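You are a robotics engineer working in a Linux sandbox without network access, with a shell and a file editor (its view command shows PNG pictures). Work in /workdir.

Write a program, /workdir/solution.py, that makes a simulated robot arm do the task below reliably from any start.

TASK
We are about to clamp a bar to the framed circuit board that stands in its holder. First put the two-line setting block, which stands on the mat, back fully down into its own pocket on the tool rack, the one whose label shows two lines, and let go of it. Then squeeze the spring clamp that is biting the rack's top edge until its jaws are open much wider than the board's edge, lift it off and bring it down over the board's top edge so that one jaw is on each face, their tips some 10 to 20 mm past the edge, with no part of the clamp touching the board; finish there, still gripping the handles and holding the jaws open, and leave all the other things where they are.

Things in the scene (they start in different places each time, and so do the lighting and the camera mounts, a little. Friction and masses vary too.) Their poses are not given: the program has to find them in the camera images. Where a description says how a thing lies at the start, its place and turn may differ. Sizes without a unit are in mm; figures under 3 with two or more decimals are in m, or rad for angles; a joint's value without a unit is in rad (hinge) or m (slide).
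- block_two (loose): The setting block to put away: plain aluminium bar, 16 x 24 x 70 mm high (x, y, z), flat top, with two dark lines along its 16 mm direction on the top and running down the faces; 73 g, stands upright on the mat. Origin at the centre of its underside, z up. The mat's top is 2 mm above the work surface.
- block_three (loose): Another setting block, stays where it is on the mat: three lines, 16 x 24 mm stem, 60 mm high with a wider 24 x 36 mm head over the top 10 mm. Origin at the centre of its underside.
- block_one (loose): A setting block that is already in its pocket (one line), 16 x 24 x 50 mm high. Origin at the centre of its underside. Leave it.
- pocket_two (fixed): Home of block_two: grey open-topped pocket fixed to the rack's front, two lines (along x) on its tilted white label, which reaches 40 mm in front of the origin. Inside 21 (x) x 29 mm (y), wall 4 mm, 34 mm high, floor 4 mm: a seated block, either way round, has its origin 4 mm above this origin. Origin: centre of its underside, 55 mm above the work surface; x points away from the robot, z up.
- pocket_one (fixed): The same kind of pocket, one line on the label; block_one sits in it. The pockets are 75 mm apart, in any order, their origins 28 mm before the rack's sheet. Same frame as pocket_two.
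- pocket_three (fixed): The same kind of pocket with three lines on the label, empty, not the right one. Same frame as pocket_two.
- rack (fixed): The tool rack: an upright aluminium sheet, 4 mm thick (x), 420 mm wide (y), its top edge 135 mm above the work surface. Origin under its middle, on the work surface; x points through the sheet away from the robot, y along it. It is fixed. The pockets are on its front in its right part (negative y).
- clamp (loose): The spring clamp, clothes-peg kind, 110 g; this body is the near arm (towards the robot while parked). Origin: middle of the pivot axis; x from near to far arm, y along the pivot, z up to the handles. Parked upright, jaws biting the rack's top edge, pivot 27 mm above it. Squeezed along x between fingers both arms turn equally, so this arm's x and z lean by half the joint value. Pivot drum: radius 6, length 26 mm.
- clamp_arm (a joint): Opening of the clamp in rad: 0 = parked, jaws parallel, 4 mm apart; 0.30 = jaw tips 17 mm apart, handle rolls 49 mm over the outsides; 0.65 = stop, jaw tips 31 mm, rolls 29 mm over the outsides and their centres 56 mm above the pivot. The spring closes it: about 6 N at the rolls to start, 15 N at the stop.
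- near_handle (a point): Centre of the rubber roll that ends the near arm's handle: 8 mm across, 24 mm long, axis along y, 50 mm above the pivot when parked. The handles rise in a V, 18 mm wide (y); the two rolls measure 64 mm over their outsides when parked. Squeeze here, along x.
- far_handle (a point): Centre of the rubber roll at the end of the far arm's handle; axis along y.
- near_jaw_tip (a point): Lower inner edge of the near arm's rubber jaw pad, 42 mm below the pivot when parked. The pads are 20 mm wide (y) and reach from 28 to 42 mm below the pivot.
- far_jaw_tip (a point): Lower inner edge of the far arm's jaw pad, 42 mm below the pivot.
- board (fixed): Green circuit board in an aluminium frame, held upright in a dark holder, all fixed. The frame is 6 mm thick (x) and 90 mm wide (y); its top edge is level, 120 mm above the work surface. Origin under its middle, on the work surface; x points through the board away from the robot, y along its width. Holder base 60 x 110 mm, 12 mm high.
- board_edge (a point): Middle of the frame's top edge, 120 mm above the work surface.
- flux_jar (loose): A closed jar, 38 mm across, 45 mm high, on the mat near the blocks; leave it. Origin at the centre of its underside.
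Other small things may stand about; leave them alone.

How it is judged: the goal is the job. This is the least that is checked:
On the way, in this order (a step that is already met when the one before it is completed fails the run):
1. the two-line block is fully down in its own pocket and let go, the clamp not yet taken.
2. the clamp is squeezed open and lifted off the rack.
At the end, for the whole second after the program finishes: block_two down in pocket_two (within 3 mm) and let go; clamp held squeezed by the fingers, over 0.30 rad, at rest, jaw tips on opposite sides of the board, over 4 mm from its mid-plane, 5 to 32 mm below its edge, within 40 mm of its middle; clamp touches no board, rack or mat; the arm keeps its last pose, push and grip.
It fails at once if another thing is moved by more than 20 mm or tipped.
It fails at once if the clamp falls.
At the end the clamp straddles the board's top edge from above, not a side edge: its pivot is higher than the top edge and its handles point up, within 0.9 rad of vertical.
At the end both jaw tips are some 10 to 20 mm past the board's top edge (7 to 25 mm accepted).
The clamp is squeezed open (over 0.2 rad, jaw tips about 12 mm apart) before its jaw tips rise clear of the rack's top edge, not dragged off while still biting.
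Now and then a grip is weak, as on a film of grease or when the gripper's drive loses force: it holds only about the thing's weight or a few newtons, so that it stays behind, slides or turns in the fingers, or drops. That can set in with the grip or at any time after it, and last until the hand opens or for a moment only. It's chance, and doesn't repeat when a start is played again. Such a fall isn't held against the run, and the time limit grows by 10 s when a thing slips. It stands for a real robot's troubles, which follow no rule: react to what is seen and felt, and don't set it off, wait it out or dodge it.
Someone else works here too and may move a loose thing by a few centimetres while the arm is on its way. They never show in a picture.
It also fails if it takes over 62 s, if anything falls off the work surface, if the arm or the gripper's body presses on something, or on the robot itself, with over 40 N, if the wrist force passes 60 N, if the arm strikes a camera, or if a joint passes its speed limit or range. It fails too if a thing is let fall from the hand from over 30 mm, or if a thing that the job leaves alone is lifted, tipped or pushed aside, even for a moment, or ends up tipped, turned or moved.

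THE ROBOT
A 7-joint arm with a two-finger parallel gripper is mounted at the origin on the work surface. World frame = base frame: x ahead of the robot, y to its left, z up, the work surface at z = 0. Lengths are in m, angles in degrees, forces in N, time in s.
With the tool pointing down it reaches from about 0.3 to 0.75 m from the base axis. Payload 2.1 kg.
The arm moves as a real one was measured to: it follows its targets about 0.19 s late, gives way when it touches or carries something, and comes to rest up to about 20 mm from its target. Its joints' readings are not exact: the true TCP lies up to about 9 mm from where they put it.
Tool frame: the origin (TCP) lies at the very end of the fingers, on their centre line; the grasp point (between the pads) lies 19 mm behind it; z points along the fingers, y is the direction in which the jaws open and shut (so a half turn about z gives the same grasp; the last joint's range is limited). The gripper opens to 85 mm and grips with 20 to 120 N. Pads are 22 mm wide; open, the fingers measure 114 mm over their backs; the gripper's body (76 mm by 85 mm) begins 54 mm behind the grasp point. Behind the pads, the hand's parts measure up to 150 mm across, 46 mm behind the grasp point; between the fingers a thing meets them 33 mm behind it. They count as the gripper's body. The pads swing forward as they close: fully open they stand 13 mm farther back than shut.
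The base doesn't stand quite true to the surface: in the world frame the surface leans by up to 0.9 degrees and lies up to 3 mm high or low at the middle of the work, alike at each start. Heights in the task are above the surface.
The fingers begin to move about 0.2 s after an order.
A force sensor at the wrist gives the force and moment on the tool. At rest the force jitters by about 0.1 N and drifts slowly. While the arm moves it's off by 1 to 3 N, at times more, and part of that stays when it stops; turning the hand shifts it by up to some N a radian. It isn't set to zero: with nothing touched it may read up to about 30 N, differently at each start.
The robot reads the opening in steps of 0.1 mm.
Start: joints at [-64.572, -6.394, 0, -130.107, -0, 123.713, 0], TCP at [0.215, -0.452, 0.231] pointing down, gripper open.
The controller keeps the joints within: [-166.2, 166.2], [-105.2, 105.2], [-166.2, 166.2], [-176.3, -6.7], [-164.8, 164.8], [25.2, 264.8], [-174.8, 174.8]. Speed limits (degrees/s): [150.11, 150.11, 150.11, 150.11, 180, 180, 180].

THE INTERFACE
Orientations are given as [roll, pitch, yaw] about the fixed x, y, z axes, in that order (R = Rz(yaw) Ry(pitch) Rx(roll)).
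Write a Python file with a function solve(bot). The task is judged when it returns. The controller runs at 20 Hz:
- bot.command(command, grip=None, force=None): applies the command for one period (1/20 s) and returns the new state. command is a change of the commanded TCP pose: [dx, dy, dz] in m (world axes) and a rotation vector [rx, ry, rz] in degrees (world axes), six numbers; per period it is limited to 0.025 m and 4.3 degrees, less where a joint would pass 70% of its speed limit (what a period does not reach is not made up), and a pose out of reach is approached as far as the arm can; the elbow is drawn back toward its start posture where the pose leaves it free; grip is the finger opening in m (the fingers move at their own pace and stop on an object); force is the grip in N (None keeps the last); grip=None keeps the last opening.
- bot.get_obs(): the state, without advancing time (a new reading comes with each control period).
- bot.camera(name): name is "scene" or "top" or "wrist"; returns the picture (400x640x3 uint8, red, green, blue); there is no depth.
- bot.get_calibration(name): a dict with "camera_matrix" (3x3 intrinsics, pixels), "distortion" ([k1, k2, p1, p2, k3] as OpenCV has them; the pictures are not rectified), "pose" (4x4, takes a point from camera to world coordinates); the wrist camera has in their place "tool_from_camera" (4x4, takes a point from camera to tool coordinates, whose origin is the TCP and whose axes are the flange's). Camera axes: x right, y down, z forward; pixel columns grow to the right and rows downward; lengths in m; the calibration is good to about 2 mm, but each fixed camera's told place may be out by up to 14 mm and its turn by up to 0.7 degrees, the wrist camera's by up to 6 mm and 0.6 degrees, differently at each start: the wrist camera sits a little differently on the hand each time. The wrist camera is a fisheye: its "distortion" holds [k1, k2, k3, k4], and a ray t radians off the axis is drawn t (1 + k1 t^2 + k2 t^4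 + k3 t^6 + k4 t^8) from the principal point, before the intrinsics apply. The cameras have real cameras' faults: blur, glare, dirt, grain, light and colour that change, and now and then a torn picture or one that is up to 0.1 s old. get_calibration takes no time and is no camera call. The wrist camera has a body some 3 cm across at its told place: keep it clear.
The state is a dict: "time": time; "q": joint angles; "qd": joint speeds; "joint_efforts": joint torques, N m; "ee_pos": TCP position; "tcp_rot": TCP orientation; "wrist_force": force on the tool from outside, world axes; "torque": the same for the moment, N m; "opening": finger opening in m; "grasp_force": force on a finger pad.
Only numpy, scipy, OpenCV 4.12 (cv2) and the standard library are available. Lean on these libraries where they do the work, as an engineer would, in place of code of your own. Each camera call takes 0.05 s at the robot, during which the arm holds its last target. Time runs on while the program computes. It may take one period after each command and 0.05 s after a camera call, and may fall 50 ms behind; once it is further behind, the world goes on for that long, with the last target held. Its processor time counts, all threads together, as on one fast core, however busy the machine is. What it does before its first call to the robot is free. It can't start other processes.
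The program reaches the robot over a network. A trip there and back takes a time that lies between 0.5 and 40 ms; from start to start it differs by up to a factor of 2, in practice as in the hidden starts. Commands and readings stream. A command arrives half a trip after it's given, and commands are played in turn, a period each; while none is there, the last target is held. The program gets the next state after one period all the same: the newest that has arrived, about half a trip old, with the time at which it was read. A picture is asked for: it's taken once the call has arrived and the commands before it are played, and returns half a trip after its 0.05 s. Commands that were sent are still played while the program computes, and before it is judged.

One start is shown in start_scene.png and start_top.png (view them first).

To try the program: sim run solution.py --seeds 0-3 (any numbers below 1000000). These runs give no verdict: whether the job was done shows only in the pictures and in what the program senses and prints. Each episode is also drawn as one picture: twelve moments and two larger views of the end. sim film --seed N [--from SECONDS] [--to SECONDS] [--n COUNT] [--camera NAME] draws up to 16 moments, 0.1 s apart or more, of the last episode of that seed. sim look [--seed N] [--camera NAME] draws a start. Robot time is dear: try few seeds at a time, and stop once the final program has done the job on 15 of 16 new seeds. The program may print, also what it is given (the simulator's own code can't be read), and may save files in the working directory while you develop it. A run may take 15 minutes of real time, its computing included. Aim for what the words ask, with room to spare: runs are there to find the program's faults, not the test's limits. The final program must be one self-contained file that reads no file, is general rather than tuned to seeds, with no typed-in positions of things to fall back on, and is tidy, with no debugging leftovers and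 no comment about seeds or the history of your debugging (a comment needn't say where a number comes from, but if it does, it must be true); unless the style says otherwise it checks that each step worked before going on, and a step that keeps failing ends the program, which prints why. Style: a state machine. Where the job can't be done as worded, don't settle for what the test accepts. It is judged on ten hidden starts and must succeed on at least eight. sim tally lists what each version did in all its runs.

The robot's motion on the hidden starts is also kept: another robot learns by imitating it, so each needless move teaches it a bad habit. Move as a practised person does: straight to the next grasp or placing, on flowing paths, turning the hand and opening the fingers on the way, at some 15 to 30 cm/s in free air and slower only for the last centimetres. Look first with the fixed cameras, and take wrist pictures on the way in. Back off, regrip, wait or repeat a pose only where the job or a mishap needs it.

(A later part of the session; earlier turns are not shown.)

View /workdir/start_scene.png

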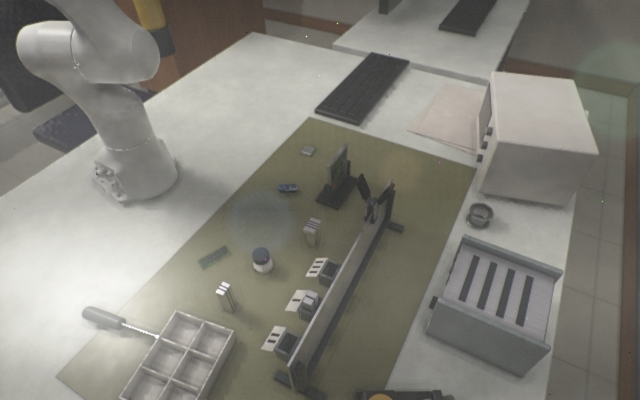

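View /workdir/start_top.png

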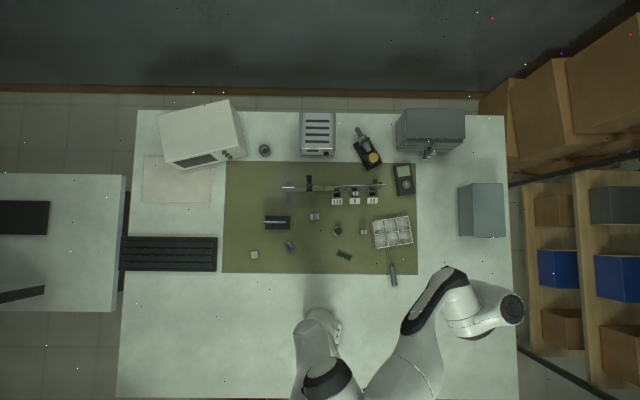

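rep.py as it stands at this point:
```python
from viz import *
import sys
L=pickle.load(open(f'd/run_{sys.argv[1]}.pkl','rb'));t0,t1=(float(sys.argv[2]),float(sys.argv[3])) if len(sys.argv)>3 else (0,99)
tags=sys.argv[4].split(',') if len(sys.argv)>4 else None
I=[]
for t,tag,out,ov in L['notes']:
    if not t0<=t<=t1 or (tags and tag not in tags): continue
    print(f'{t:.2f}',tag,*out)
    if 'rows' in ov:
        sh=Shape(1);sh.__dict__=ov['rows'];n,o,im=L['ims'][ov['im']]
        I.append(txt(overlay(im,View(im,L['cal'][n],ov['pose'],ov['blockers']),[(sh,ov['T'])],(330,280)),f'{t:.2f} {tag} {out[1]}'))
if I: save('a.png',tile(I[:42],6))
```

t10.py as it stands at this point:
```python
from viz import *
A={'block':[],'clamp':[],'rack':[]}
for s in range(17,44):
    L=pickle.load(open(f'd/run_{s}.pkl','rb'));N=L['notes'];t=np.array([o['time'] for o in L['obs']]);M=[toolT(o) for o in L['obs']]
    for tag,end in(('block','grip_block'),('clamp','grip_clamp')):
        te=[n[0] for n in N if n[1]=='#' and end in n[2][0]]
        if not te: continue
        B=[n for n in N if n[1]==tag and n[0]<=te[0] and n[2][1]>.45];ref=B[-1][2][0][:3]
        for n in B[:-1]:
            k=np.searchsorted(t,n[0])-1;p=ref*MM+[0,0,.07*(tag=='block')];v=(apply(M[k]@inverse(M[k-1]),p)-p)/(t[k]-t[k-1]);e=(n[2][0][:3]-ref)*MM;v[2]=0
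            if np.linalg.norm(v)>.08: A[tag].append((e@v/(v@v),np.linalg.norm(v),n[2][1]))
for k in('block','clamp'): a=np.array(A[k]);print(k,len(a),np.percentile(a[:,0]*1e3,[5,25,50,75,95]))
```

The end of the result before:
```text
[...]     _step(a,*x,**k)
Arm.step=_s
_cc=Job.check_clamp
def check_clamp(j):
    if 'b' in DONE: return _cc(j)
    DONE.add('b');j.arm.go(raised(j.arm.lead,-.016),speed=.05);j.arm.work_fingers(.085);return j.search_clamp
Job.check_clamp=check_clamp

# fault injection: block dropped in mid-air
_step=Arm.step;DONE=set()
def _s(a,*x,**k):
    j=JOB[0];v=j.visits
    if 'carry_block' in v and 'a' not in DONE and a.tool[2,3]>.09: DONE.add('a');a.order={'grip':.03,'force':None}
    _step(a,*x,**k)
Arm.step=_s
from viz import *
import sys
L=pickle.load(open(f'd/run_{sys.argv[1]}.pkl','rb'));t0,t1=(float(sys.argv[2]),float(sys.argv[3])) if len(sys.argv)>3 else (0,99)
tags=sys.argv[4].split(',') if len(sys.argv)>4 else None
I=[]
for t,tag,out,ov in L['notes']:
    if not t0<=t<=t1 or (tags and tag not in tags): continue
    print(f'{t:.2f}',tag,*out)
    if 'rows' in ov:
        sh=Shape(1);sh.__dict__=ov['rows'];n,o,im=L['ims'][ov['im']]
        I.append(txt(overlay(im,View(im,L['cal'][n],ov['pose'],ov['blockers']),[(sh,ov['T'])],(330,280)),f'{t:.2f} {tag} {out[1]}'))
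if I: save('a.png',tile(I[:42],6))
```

```bash
cd /workdir; python3 rep.py 44 0 14
```

View /workdir/a.png

```text
0.00 #   0.0 s  survey
0.00 mount [ 1.59  3.63 -5.36  0.01  0.02  0.03] 0.93
0.00 room Style(twist=0, lean=0) 8.940240293937872
0.00 survey [568.93 -24.42   0.     0.     0.     6.62] 0.73 [422.61 -44.86   1.43   0.     0.   -42.23] 0.26 [455. 285.   0.   0.   0.   4.] 0.41 [557.41  74.91 162.     0.     0.     6.62] 0.55 [-19.79  19.78 -15.7 ]
0.00 #   0.0 s  reach_block
2.61 block [407.08 -30.27   1.92  -0.14  -0.    35.68] 0.46
2.61 room Style(twist=-60, lean=0) 3.0989713815470505
2.94 block [392.91 -48.44   2.25   0.    -0.    65.71] 0.32
3.29 block [407.08 -30.27   2.     0.     0.    35.68] 0.0
3.64 block [401.1  -36.99   1.75   0.02  -0.04  39.39] 0.5
3.64 room Style(twist=0, lean=0) 1.4781483105077569
4.02 block [401.1  -36.99   2.     0.     0.    39.39] 0.0
4.38 block [414.17 -49.5    1.83   0.01   0.03  39.48] 0.25
4.72 block [401.1  -36.99   2.     0.     0.    39.39] 0.0
5.08 block [405.77 -37.1    0.56  -0.22  -0.13  45.21] 0.56
5.08 room Style(twist=0, lean=0) 2.8853246598698616
5.41 block [401.76 -34.11   1.95  -0.02   0.    40.2 ] 0.55
5.41 room Style(twist=-30, lean=0) 2.124164337880943
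5.78 block [402.12 -34.44   1.99  -0.02   0.07  39.41] 0.59
5.78 room Style(twist=-30, lean=0) 1.433488927705298
6.17 block [405.62 -38.67   2.22  -0.11   0.04  40.66] 0.6
6.17 room Style(twist=0, lean=22) 3.0657954869651864
6.50 block [401.63 -32.82   1.1   -0.08  -0.11  40.24] 0.55
6.50 room Style(twist=-45, lean=0) 1.399501359891208
6.83 block [403.96 -37.61   1.75  -0.19   0.03  42.09] 0.54
6.83 room Style(twist=0, lean=0) 2.920004458631123
7.17 block [403.96 -37.61   2.     0.     0.    42.09] 0.0
7.52 block [387.29 -42.35   1.87   0.01  -0.02  42.74] 0.19
7.88 block [415.8  -20.74   1.83  -0.06   0.01  41.06] 0.14
8.22 block [405.62 -38.57   1.89  -0.14  -0.01  40.3 ] 0.57
8.22 room Style(twist=0, lean=0) 3.07641171858182
8.32 block [405.88 -38.72   1.76  -0.12   0.04  40.53] 0.59
8.32 room Style(twist=0, lean=22) 2.8828142075174727
8.32 #   8.3 s  reach_block
8.66 block [390.93 -27.31   1.92  -0.02   0.02 -49.95] 0.26
9.01 block [390.84 -54.01   1.72   0.01   0.    52.58] 0.19
9.32 block [412.54 -27.26   1.26  -0.06  -0.01  52.18] 0.26
9.37 block [411.22 -29.09   1.51  -0.06  -0.    51.37] 0.28
9.37 #   9.4 s  search_block
11.42 rack [565.86 -33.37   0.9   -0.83  -0.75   6.74] 0.82
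11.42 seat [-1.46  1.64 -0.1  -0.09 -0.02 -0.03] 0.14
11.42 room Style(twist=0, lean=22) 44.73153279399797
11.42 #  11.4 s  reach_block
12.20 block [438.48  95.21  -0.85  -1.14  -0.26  36.57] 0.67
12.20 room Style(twist=0, lean=22) 45.08885631666142
12.55 block [437.88  98.86  -0.83  -1.09  -0.2   37.09] 0.64
12.55 room Style(twist=0, lean=22) 44.84438438753466
12.90 rack [564.3  -23.97   4.27  -0.32  -1.21   7.09] 0.77
12.90 block [438.18  99.85   2.66  -0.79  -0.94  36.68] 0.69
12.90 room Style(twist=0, lean=22) 43.78282503614651
13.26 rack [565.97 -24.18   4.23  -0.19  -1.64   7.21] 0.81
13.26 block [440.32 101.47   1.48  -0.84  -1.53  37.09] 0.7
13.26 room Style(twist=0, lean=22) 43.15122112027947
13.64 rack [567.07 -25.18   4.08  -0.33  -1.79   7.02] 0.84
13.64 block [439.89 100.41   1.97  -0.96  -1.48  37.  ] 0.69
13.64 room Style(twist=0, lean=22) 44.311112195628986
13.64 #  13.6 s  grip_block
```

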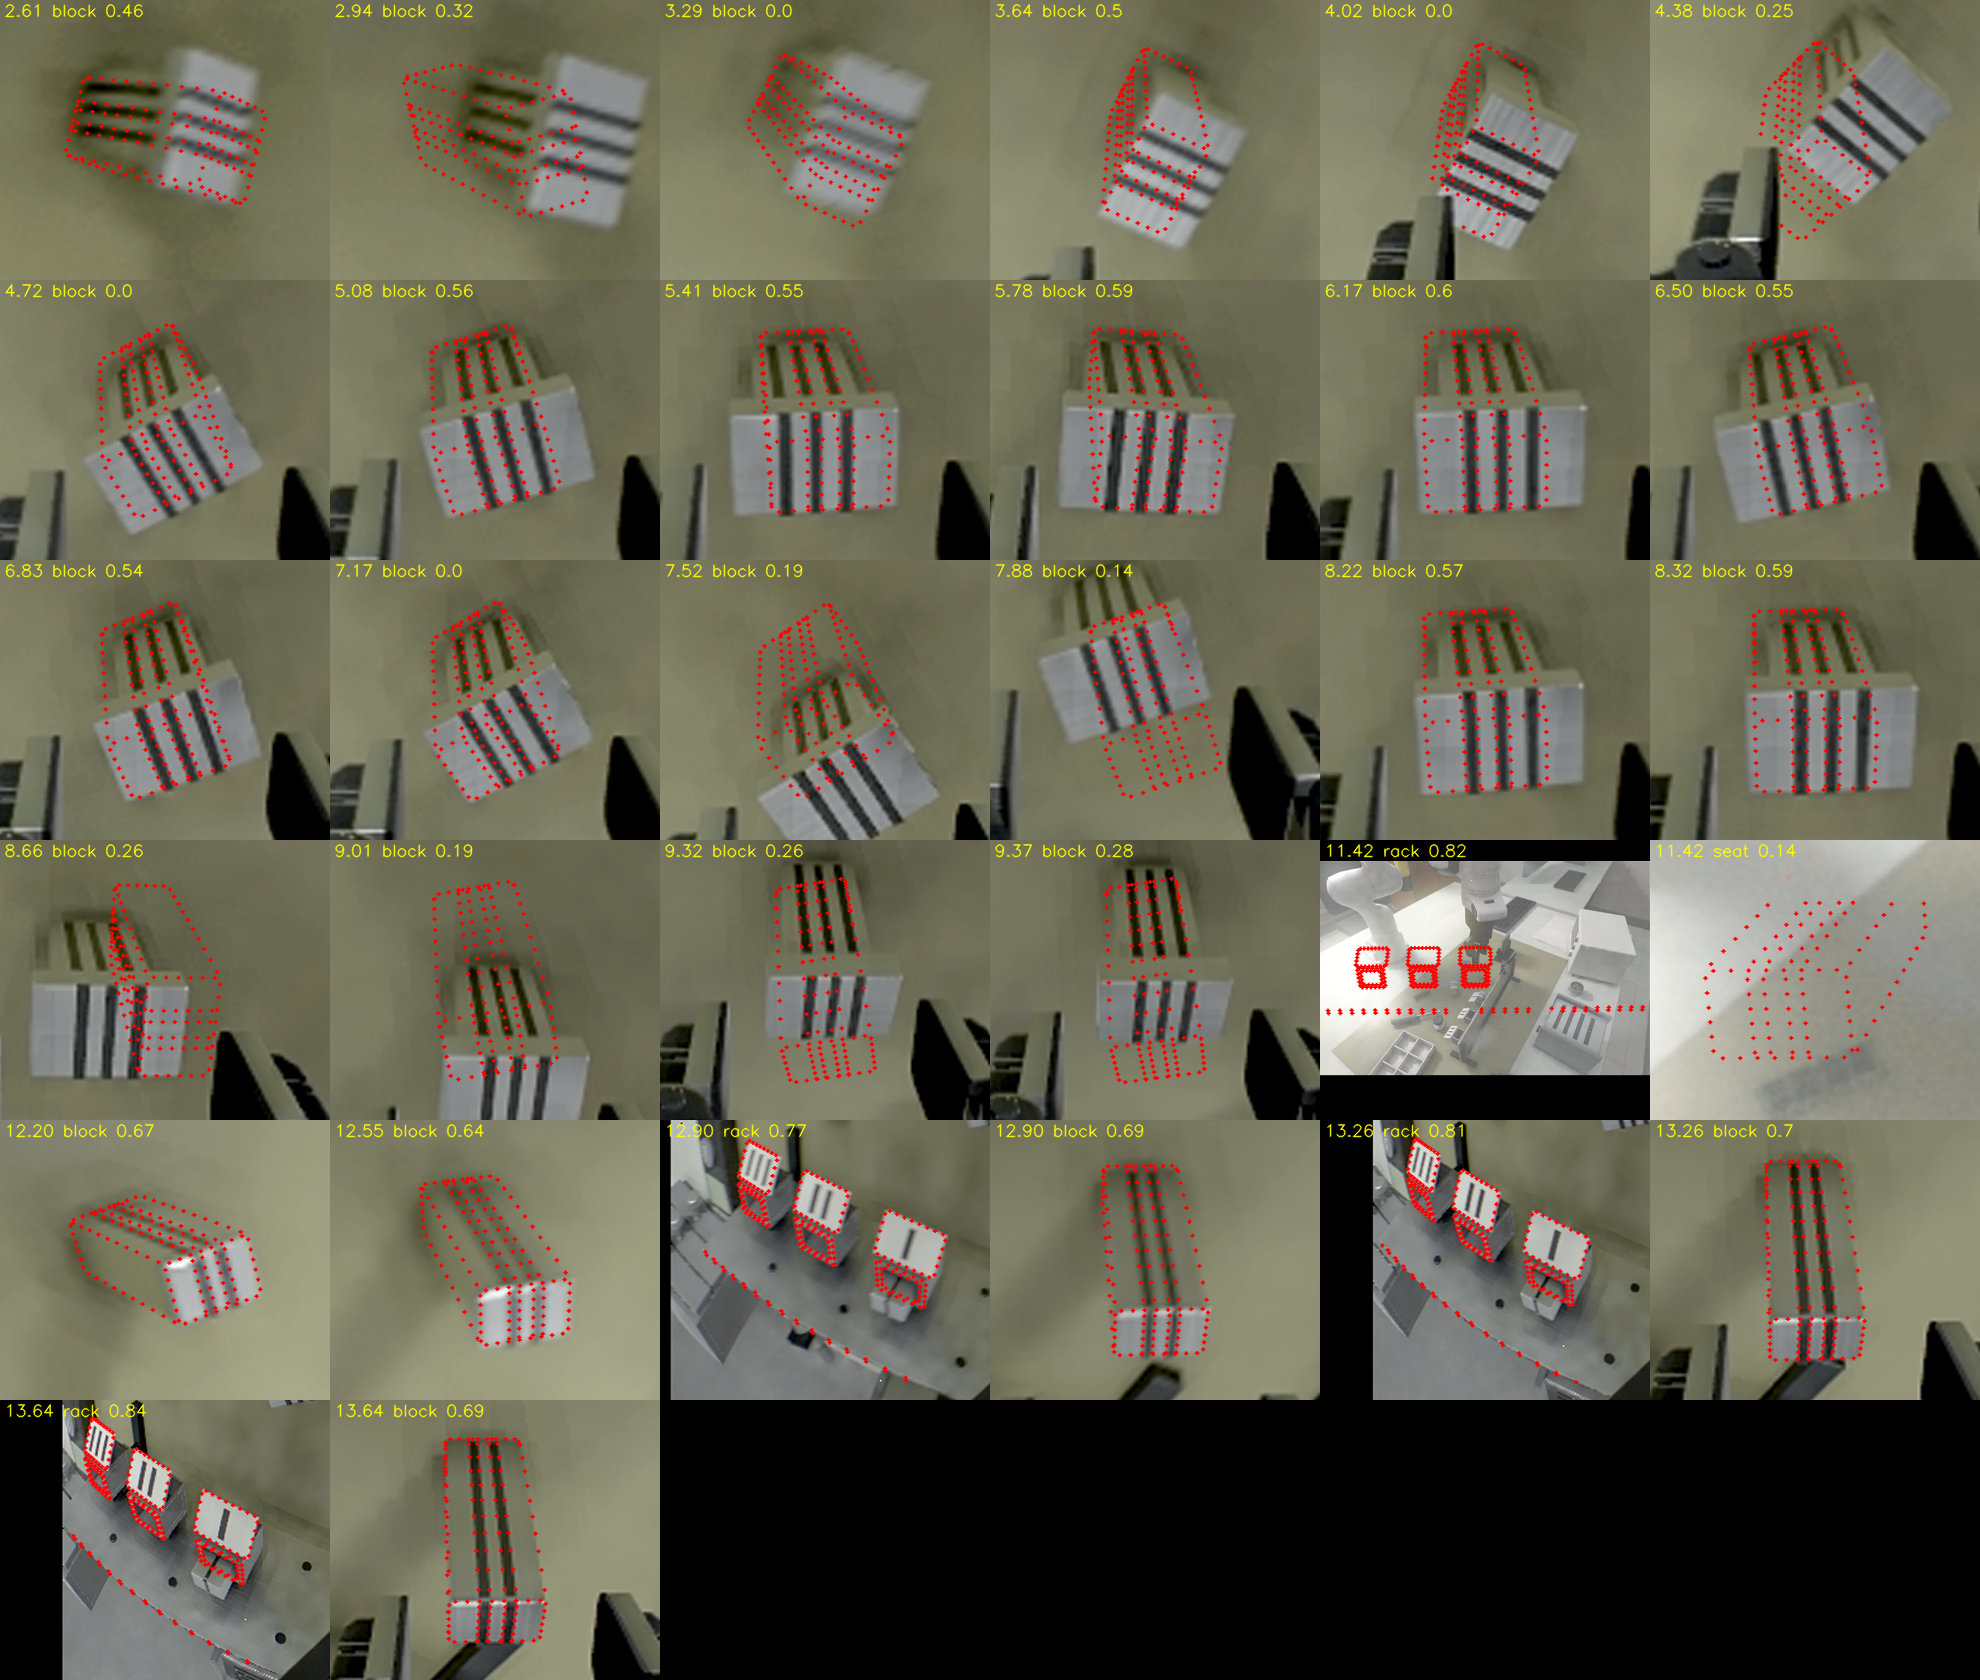

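```bash
cd /workdir; cat viz.py common.py t4.py; cat > t10.py <<'E'
from viz import *
import sys
L=pickle.load(open(f'd/run_{sys.argv[1]}.pkl','rb'))
I=[]
for n in('scene','top'):
    ims=[im for k,o,im in L['ims'] if k==n][:3]
    I.append(cv2.resize(np.median(ims,0).astype(np.uint8),None,fx=2,fy=2,interpolation=cv2.INTER_CUBIC))
save('a.png',np.vstack(I))
E
python3 t10.py 44; ls d | wc -l
```

View /workdir/a.png

```text
from common import *
exec(open('p1_core.py').read()+open('p2_models.py').read()+open('p3_find.py').read())
np.set_printoptions(precision=2,suppress=True,linewidth=170)
def overlay(im,view,items,size=(640,480),margin=14,g=.6):
    S=[view.visible(sh,T) for sh,T in items]
    uv=np.vstack([view.project(s.points) for s in S])
    if not len(uv): return cv2.resize(im,size)
    lo,hi=uv.min(0)-margin,uv.max(0)+margin;k=min(size[0]/(hi-lo)[0],size[1]/(hi-lo)[1]);c=(lo+hi)/2
    M=np.array([[k,0,size[0]/2-k*c[0]],[0,k,size[1]/2-k*c[1]]])
    im=(255*np.clip(im/max(np.percentile(im,99),1),0,1)**g).astype(np.uint8)
    b=cv2.warpAffine(im,M,size,flags=cv2.INTER_CUBIC)
    for s,col in zip(S,[(255,0,0),(0,255,255),(255,255,0),(255,0,255)]*4):
        for u in view.project(s.points): cv2.circle(b,tuple(int(v*8) for v in M@[*u,1]),12,col,-1,cv2.LINE_AA,3)
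    return b
def txt(im,t): cv2.putText(im,t,(4,16),0,.55,(255,255,0),1,cv2.LINE_AA);return im
def show(T): return np.r_[T[:3,3]*1000,Rotation.from_matrix(T[:3,:3]).as_euler('xyz',degrees=True)]
def calib(im,c,opening):
    v=View(im,c,c['tool_from_camera']);sh=pads_shape(opening)
    P=[pose((0,0,z*MM)) for z in(-6,-3,0,3,6)]
    m=peaks_of(v.sweep(sh,P,(.016,.012),.0008,-.013),P,.0008,1)[0]
    f=v.fit(sh,m.pose,[.01]*3+[.005]*3,pivot=(-.076,.019,-.143),prior=np.eye(4))
    return v,sh,f
def resid(v,sh,T,reach=2):
    seen=v.visible(sh,T);at,n,steps,st=v.profiles(seen,reach)
    inner=st[:,1:-1];pk=inner*(inner>=st[:,:-2])*(inner>=st[:,2:]);b=(pk*np.exp(-.5*(steps[1:-1]/reach)**2)).argmax(1);r=np.arange(len(b))
    lo,top,hi=(st[r,b+k] for k in range(3));off=steps[b+1]+.25*np.clip((hi-lo)/(2*top-lo-hi+1e-6),-1,1)
    return seen,at,n,off,np.maximum(pk[r,b],0)
def cost(v,sh,T):
    seen,at,n,off,w=resid(v,sh,T);return -np.average(w*np.exp(-off**2/2/.6**2),weights=seen.weight)
def plot(rows,t,lim,W=1900,H=200):
    out=[]
    for R,l in zip(rows,lim if hasattr(lim,'__len__') else [lim]*len(rows)):
        im=np.full((H,W,3),255,np.uint8);X=(t-t[0])/(t[-1]-t[0])*(W-1)
        for y in(-.5,0,.5): cv2.line(im,(0,int(H/2-y*H/2)),(W,int(H/2-y*H/2)),(200,200,200))
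        for s in range(int(t[0])+1,int(t[-1])+1): x=int(np.interp(s,t,X));cv2.line(im,(x,0),(x,H),(225,225,225));cv2.putText(im,str(s),(x,12),0,.4,(0,0,0))
        for r,c in zip(R,[(255,0,0),(0,150,0),(0,0,255),(0,0,0)]): cv2.polylines(im,[np.int32(np.c_[X,H/2-r/l*H/2])],False,c,1,cv2.LINE_AA)
        cv2.putText(im,f'+-{l}',(2,H-5),0,.5,(0,0,0));im[-1]=0;out.append(im)
    return np.vstack(out)
import numpy as np, cv2, pickle
from scipy.spatial.transform import Rotation as Rot
def load(s): return pickle.load(open(f'd/cap_{s}.pkl','rb'))
def save(n,im): cv2.imwrite(n,im[...,::-1] if im.ndim==3 else im)
def tile(ims,c):
    while len(ims)%c: ims.append(np.zeros_like(ims[0]))
    return np.vstack([np.hstack(ims[i:i+c]) for i in range(0,len(ims),c)])
def proj(cal,P,pose=None):
    T=cal['pose'] if pose is None else pose
    p=(np.asarray(P,float)-T[:3,3])@T[:3,:3]
    K=cal['camera_matrix'];d=cal['distortion']
    if len(d)==4:
        r=np.hypot(p[...,0],p[...,1])+1e-12;t=np.arctan2(r,p[...,2]);t2=t*t
        s=t*(1+t2*(d[0]+t2*(d[1]+t2*(d[2]+t2*d[3]))))/r
        x,y=p[...,0]*s,p[...,1]*s
    else:
        a,b=p[...,0]/p[...,2],p[...,1]/p[...,2];r=a*a+b*b;s=1+r*(d[0]+r*(d[1]+r*d[4]))
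        x=a*s+2*d[2]*a*b+d[3]*(r+2*a*a);y=b*s+d[2]*(r+2*b*b)+2*d[3]*a*b
    return np.stack([K[0,0]*x+K[0,2],K[1,1]*y+K[1,2]],-1)
def ortho(im,cal,z,x0,x1,y0,y1,res,pose=None):
    X,Y=np.meshgrid(np.arange(x1,x0,-res),np.arange(y1,y0,-res),indexing='ij')
    uv=proj(cal,np.stack([X,Y,X*0+z],-1),pose).astype(np.float32)
    return cv2.remap(im,uv[...,0],uv[...,1],cv2.INTER_CUBIC)
def toolT(o):
    T=np.eye(4);T[:3,:3]=Rot.from_euler('xyz',o['tcp_rot'],degrees=True).as_matrix();T[:3,3]=o['ee_pos'];return T
from viz import *
import time,sys
L=[]
for s in range(int(sys.argv[1]),int(sys.argv[2])):
    o,c,i=load(s);t=[time.time()]
    I=[np.sort(i[n],0)[1] for n in('scene','top')]
    V=[View(im,c[n],c[n]['pose']) for im,n in zip(I,('scene','top'))]
    r=find_rack(V);t.append(time.time())
    for v in V: v.blockers=placed(RACK.solids,r.pose)
    b=[find_block(V,r.pose,pose((r.pose[0,3]-.17,r.pose[1,3],MAT)),(.1,.3),.003,tries=10)];t.append(time.time())
    bd=[find_board(V,r.pose)];t.append(time.time())
    cl=find_clamp(V,r.pose);t.append(time.time())
    ev=[two_line_evidence(v,r.pose) for v in V]
    R=inverse(r.pose)
    print(s,'rack',show(r.pose)[[0,1,5]],round(r.score,2),'blk',show(R@b[0].pose)[[0,1,5]],np.array([m.score for m in b[:2]]),'brd',show(bd[0].pose)[[0,1,5]],np.array([m.score for m in bd[:2]]),'cl',show(R@cl.pose)[1].round(),round(cl.score,2),'toboard',np.linalg.norm(apply(inverse(bd[0].pose),b[0].pose[:3,3])[:2]-[0,-.045]).round(3),np.diff(t))
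    for v in V: v.blockers=[]
    L.append(overlay(I[0],V[0],[(RACK_ROUGH,r.pose),(BLOCK_ROUGH,b[0].pose),(BOARD_ROUGH,bd[0].pose),(CLAMP_ROUGH,cl.pose)],(480,480),25))
save('a.png',tile(L,4))
66
```

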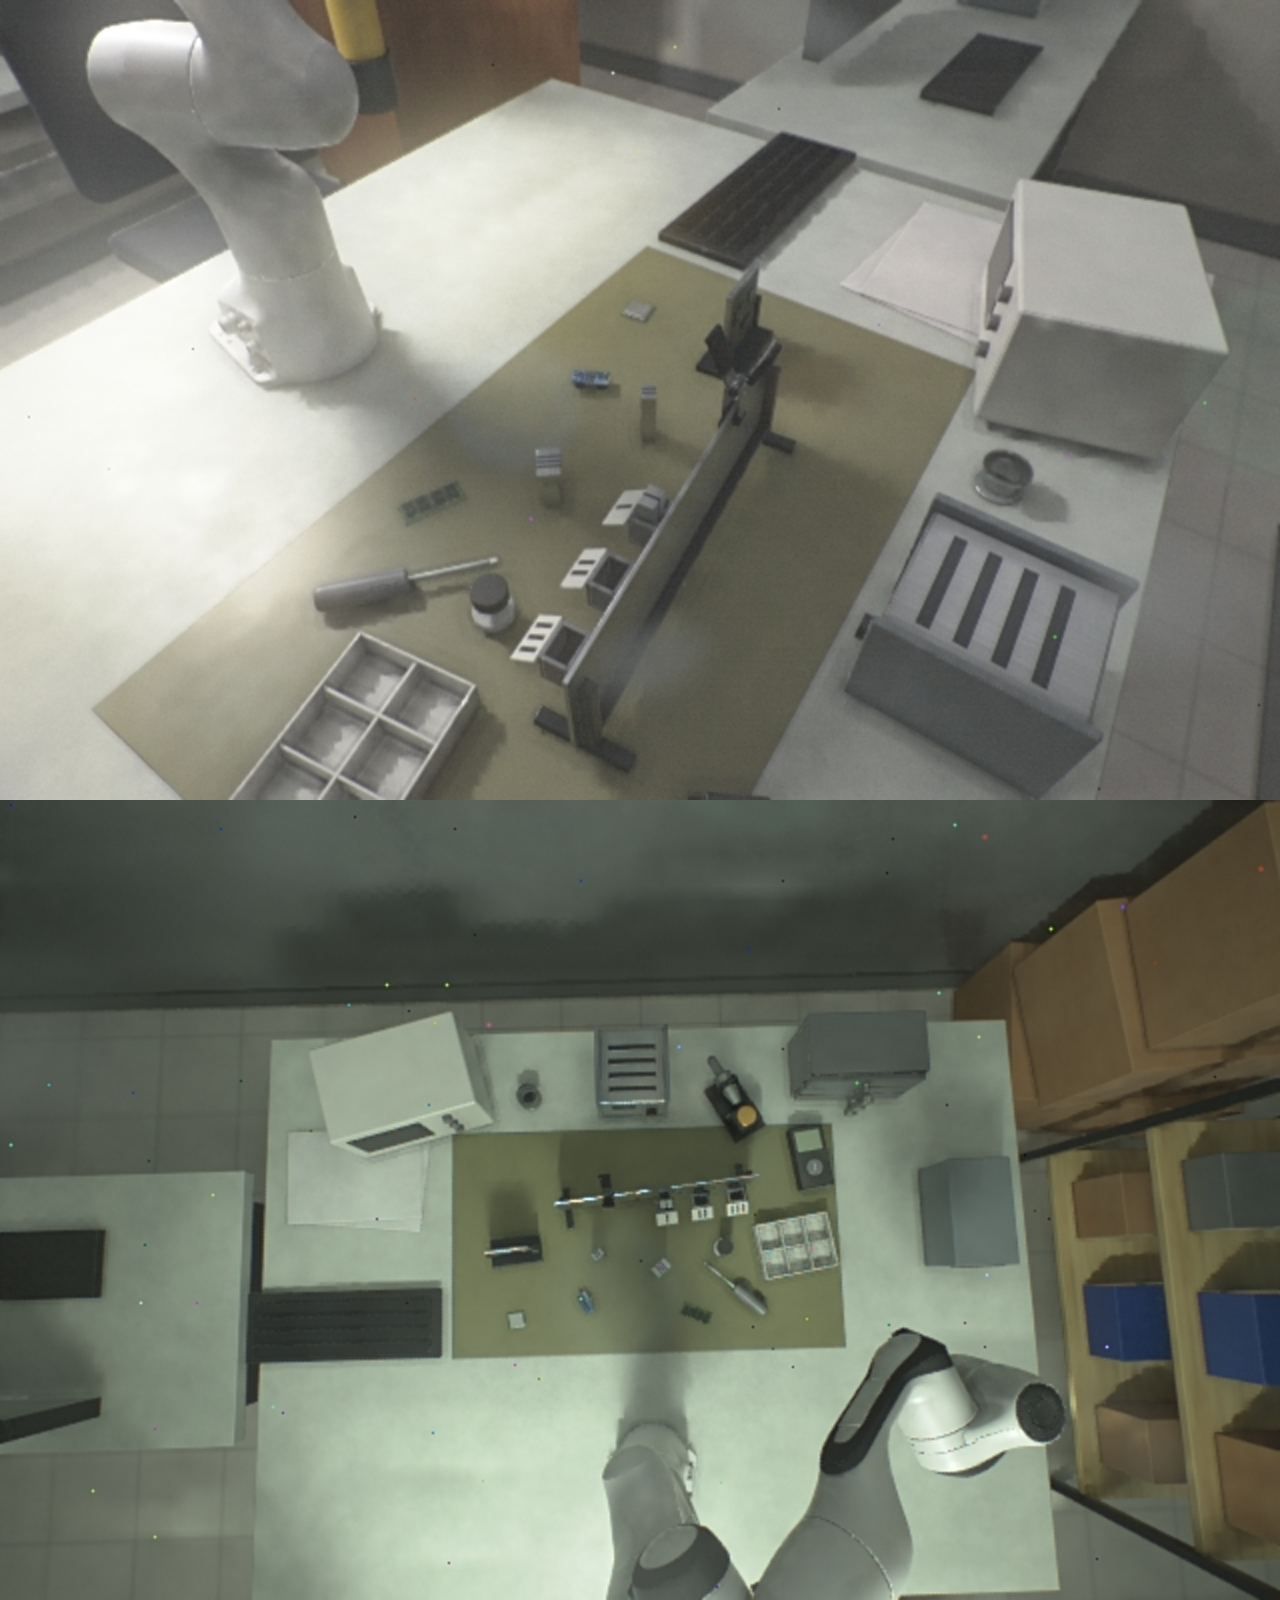

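```bash
cd /workdir; cat > t11.py <<'E'
from viz import *
import sys,glob,time
def views(L):
    V=[]
    for n in('scene','top'):
        ims=[im for k,o,im in L['ims'] if k==n][:3]
        V.append(View(np.sort(ims,0)[1],L['cal'][n],L['cal'][n]['pose']))
    return V
out={}
for s in range(49):
    try: L=pickle.load(open(f'd/run_{s}.pkl','rb'))
    except Exception as e: print(s,e);continue
    tg=[t for t,tag,o,_ in L['notes'] if tag=='#' and 'grip_block' in o[0]][0]
    truth=[o for t,tag,o,_ in L['notes'] if tag=='block' and t<=tg][-1][0]
    V=views(L);r=find_rack(V)
    for v in V: v.blockers=placed(RACK.solids,r.pose)
    out[s]=(V,r.pose,truth)
    A=r.pose@pose((-.17,0,MAT)),(.1,.3),.003
    b=find_block(V,r.pose,*A,tries=10);o=find_other_block(V,*A)
    R=inverse(r.pose)
    print(s,'blk',show(R@b.pose)[[0,1,5]],round(b.score,2),'err',np.linalg.norm(b.pose[:2,3]*1e3-truth[:2]).round(),'other',show(R@o.pose)[[0,1,5]],round(o.score,2),'dist',np.linalg.norm(o.pose[:2,3]*1e3-truth[:2]).round())
pickle.dump(out,open('d/survey.pkl','wb'))
E
python3 t11.py
```

```text
0 blk [-222.59  138.74  -15.9 ] 0.4 err 7.0 other [-185.99  -92.59   30.  ] 0.31 dist 228.0
1 blk [-123.91   66.86    5.1 ] 0.55 err 13.0 other [-211.33 -176.44  -30.  ] 0.3 dist 249.0
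2 blk [-102.21  108.16   -2.86] 0.46 err 24.0 other [-127.36   19.67  -30.  ] 0.26 dist 81.0
3 blk [-132.51  155.99  -12.97] 0.42 err 25.0 other [-127.81   11.3    30.  ] 0.29 dist 167.0
4 blk [-168.42  191.51  -43.17] 0.5 err 16.0 other [-213.08   19.85   10.  ] 0.27 dist 170.0
5 blk [-105.44   96.32  -27.94] 0.55 err 3.0 other [-118.44  -53.46   10.  ] 0.29 dist 148.0
6 blk [-110.18   19.86    0.57] 0.53 err 6.0 other [-136.74 -128.2    50.  ] 0.23 dist 145.0
7 blk [-125.47   -1.1    32.05] 0.46 err 8.0 other [-181.45 -122.61   10.  ] 0.29 dist 129.0
8 blk [-132.02  -47.05    1.24] 0.61 err 18.0 other [-153.54  184.71   30.  ] 0.18 dist 215.0
9 blk [-142.21  -88.68  -20.26] 0.6 err 31.0 other [-147.38  165.19  -10.  ] 0.23 dist 276.0
10 blk [-161.94  -60.91   17.26] 0.57 err 14.0 other [-180.98   23.16  -30.  ] 0.29 dist 100.0
11 blk [-122.45  105.26   35.8 ] 0.46 err 15.0 other [-128.04 -143.45  -30.  ] 0.3 dist 252.0
12 blk [-117.59  -71.96   29.34] 0.5 err 7.0 other [-148.25   26.06  -30.  ] 0.26 dist 109.0
13 blk [-179.11   68.38    5.92] 0.55 err 43.0 other [-191.66  -40.35  -10.  ] 0.3 dist 72.0
14 blk [-126.38 -101.02   31.4 ] 0.46 err 16.0 other [-161.04   -0.86  -30.  ] 0.27 dist 121.0
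15 blk [-144.09 -222.8   -21.54] 0.66 err 7.0 other [-160.95   28.13  -10.  ] 0.31 dist 259.0
16 blk [-111.09  -65.61   42.27] 0.5 err 23.0 other [-203.73   16.59   10.  ] 0.26 dist 146.0
17 blk [-178.03  191.74   16.22] 0.49 err 14.0 other [-156.41  -62.68   10.  ] 0.28 dist 243.0
18 blk [-192.34   74.33    1.36] 0.49 err 27.0 other [-106.94  -60.23   50.  ] 0.27 dist 157.0
19 blk [-129.44   81.15  -27.08] 0.61 err 14.0 other [-167.54  186.2   -10.  ] 0.25 dist 125.0
20 blk [-158.31  162.54   26.57] 0.35 err 29.0 other [-176.36 -126.16  -30.  ] 0.28 dist 312.0
21 blk [-142.43  178.76  -30.1 ] 0.38 err 14.0 other [-150.71   51.67   30.  ] 0.22 dist 113.0
22 blk [-134.64   11.09   17.98] 0.5 err 9.0 other [-150.61  122.38  -30.  ] 0.23 dist 118.0
23 blk [-137.82  -30.35   45.66] 0.47 err 29.0 other [-206.34  174.88  -10.  ] 0.24 dist 212.0
24 blk [-193.19 -220.68    3.55] 0.6 err 45.0 other [-126.33   98.96  -10.  ] 0.26 dist 363.0
25 blk [-204.46  -93.22    8.97] 0.54 err 5.0 other [-144.64   48.89  -10.  ] 0.3 dist 155.0
26 blk [-150.01  218.5     1.14] 0.44 err 14.0 other [-147.5    25.77  -30.  ] 0.3 dist 182.0
27 blk [-144.27   13.32   33.6 ] 0.45 err 36.0 other [-177.64 -117.37  -10.  ] 0.28 dist 144.0
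28 blk [-125.89   67.45    3.36] 0.53 err 19.0 other [-194.38  -81.11   30.  ] 0.3 dist 151.0
29 blk [-83.09 119.03 -45.46] 0.57 err 6.0 other [-157.05  -74.42  -10.  ] 0.3 dist 205.0
30 blk [-166.48 -114.68   11.32] 0.58 err 8.0 other [-161.08   -3.23  -30.  ] 0.31 dist 119.0
31 blk [-161.21  146.38  -29.5 ] 0.46 err 13.0 other [-133.62 -158.91  -10.  ] 0.28 dist 319.0
32 blk [-114.41  -44.09   -2.44] 0.6 err 17.0 other [-103.92 -130.49   30.  ] 0.3 dist 70.0
33 blk [-223.39   67.43   17.94] 0.45 err 21.0 other [-207.11  -99.73   30.  ] 0.28 dist 167.0
34 blk [-117.69   70.55    0.17] 0.5 err 7.0 other [-126.57  -37.88  -10.  ] 0.27 dist 111.0
35 blk [-61.78 123.75  21.  ] 0.45 err 20.0 other [-136.61 -106.37   10.  ] 0.31 dist 225.0
36 blk [-72.73 118.73  13.76] 0.59 err 8.0 other [-137.89   21.1   -10.  ] 0.27 dist 115.0
37 blk [-135.24  -98.41   -5.89] 0.55 err 12.0 other [-172.01   21.12   10.  ] 0.27 dist 129.0
38 blk [-138.55   46.2   -32.08] 0.57 err 39.0 other [-136.65 -158.9    10.  ] 0.31 dist 166.0
39 blk [-119.78  224.27  -29.33] 0.39 err 5.0 other [-118.36  -81.81   30.  ] 0.28 dist 303.0
40 blk [-207.36  204.34  -29.68] 0.51 err 13.0 other [-212.99    7.76   30.  ] 0.2 dist 190.0
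41 blk [-145.27  -15.37   35.21] 0.5 err 27.0 other [-211.69 -183.27   10.  ] 0.29 dist 160.0
42 blk [-109.8   161.05  -11.78] 0.52 err 4.0 other [-115.71 -125.63  -50.  ] 0.36 dist 285.0
43 blk [-142.18   46.53  -34.11] 0.58 err 15.0 other [-125.88  188.8    10.  ] 0.19 dist 157.0
44 blk [-147.7    -3.45  -48.85] 0.26 err 146.0 other [-156.7    10.54   30.  ] 0.23 dist 135.0
45 blk [-133.53   91.79   13.56] 0.46 err 5.0 other [-183.73  -92.18  -10.  ] 0.23 dist 187.0
46 blk [-149.7    14.07   -2.07] 0.57 err 2.0 other [-131.73 -109.38  -30.  ] 0.34 dist 124.0
47 blk [-83.86 103.19  13.23] 0.49 err 6.0 other [-100.14 -195.25   30.  ] 0.3 dist 293.0
48 blk [-111.87  170.56  -15.38] 0.39 err 20.0 other [-133.66 -121.83   30.  ] 0.27 dist 312.0
```

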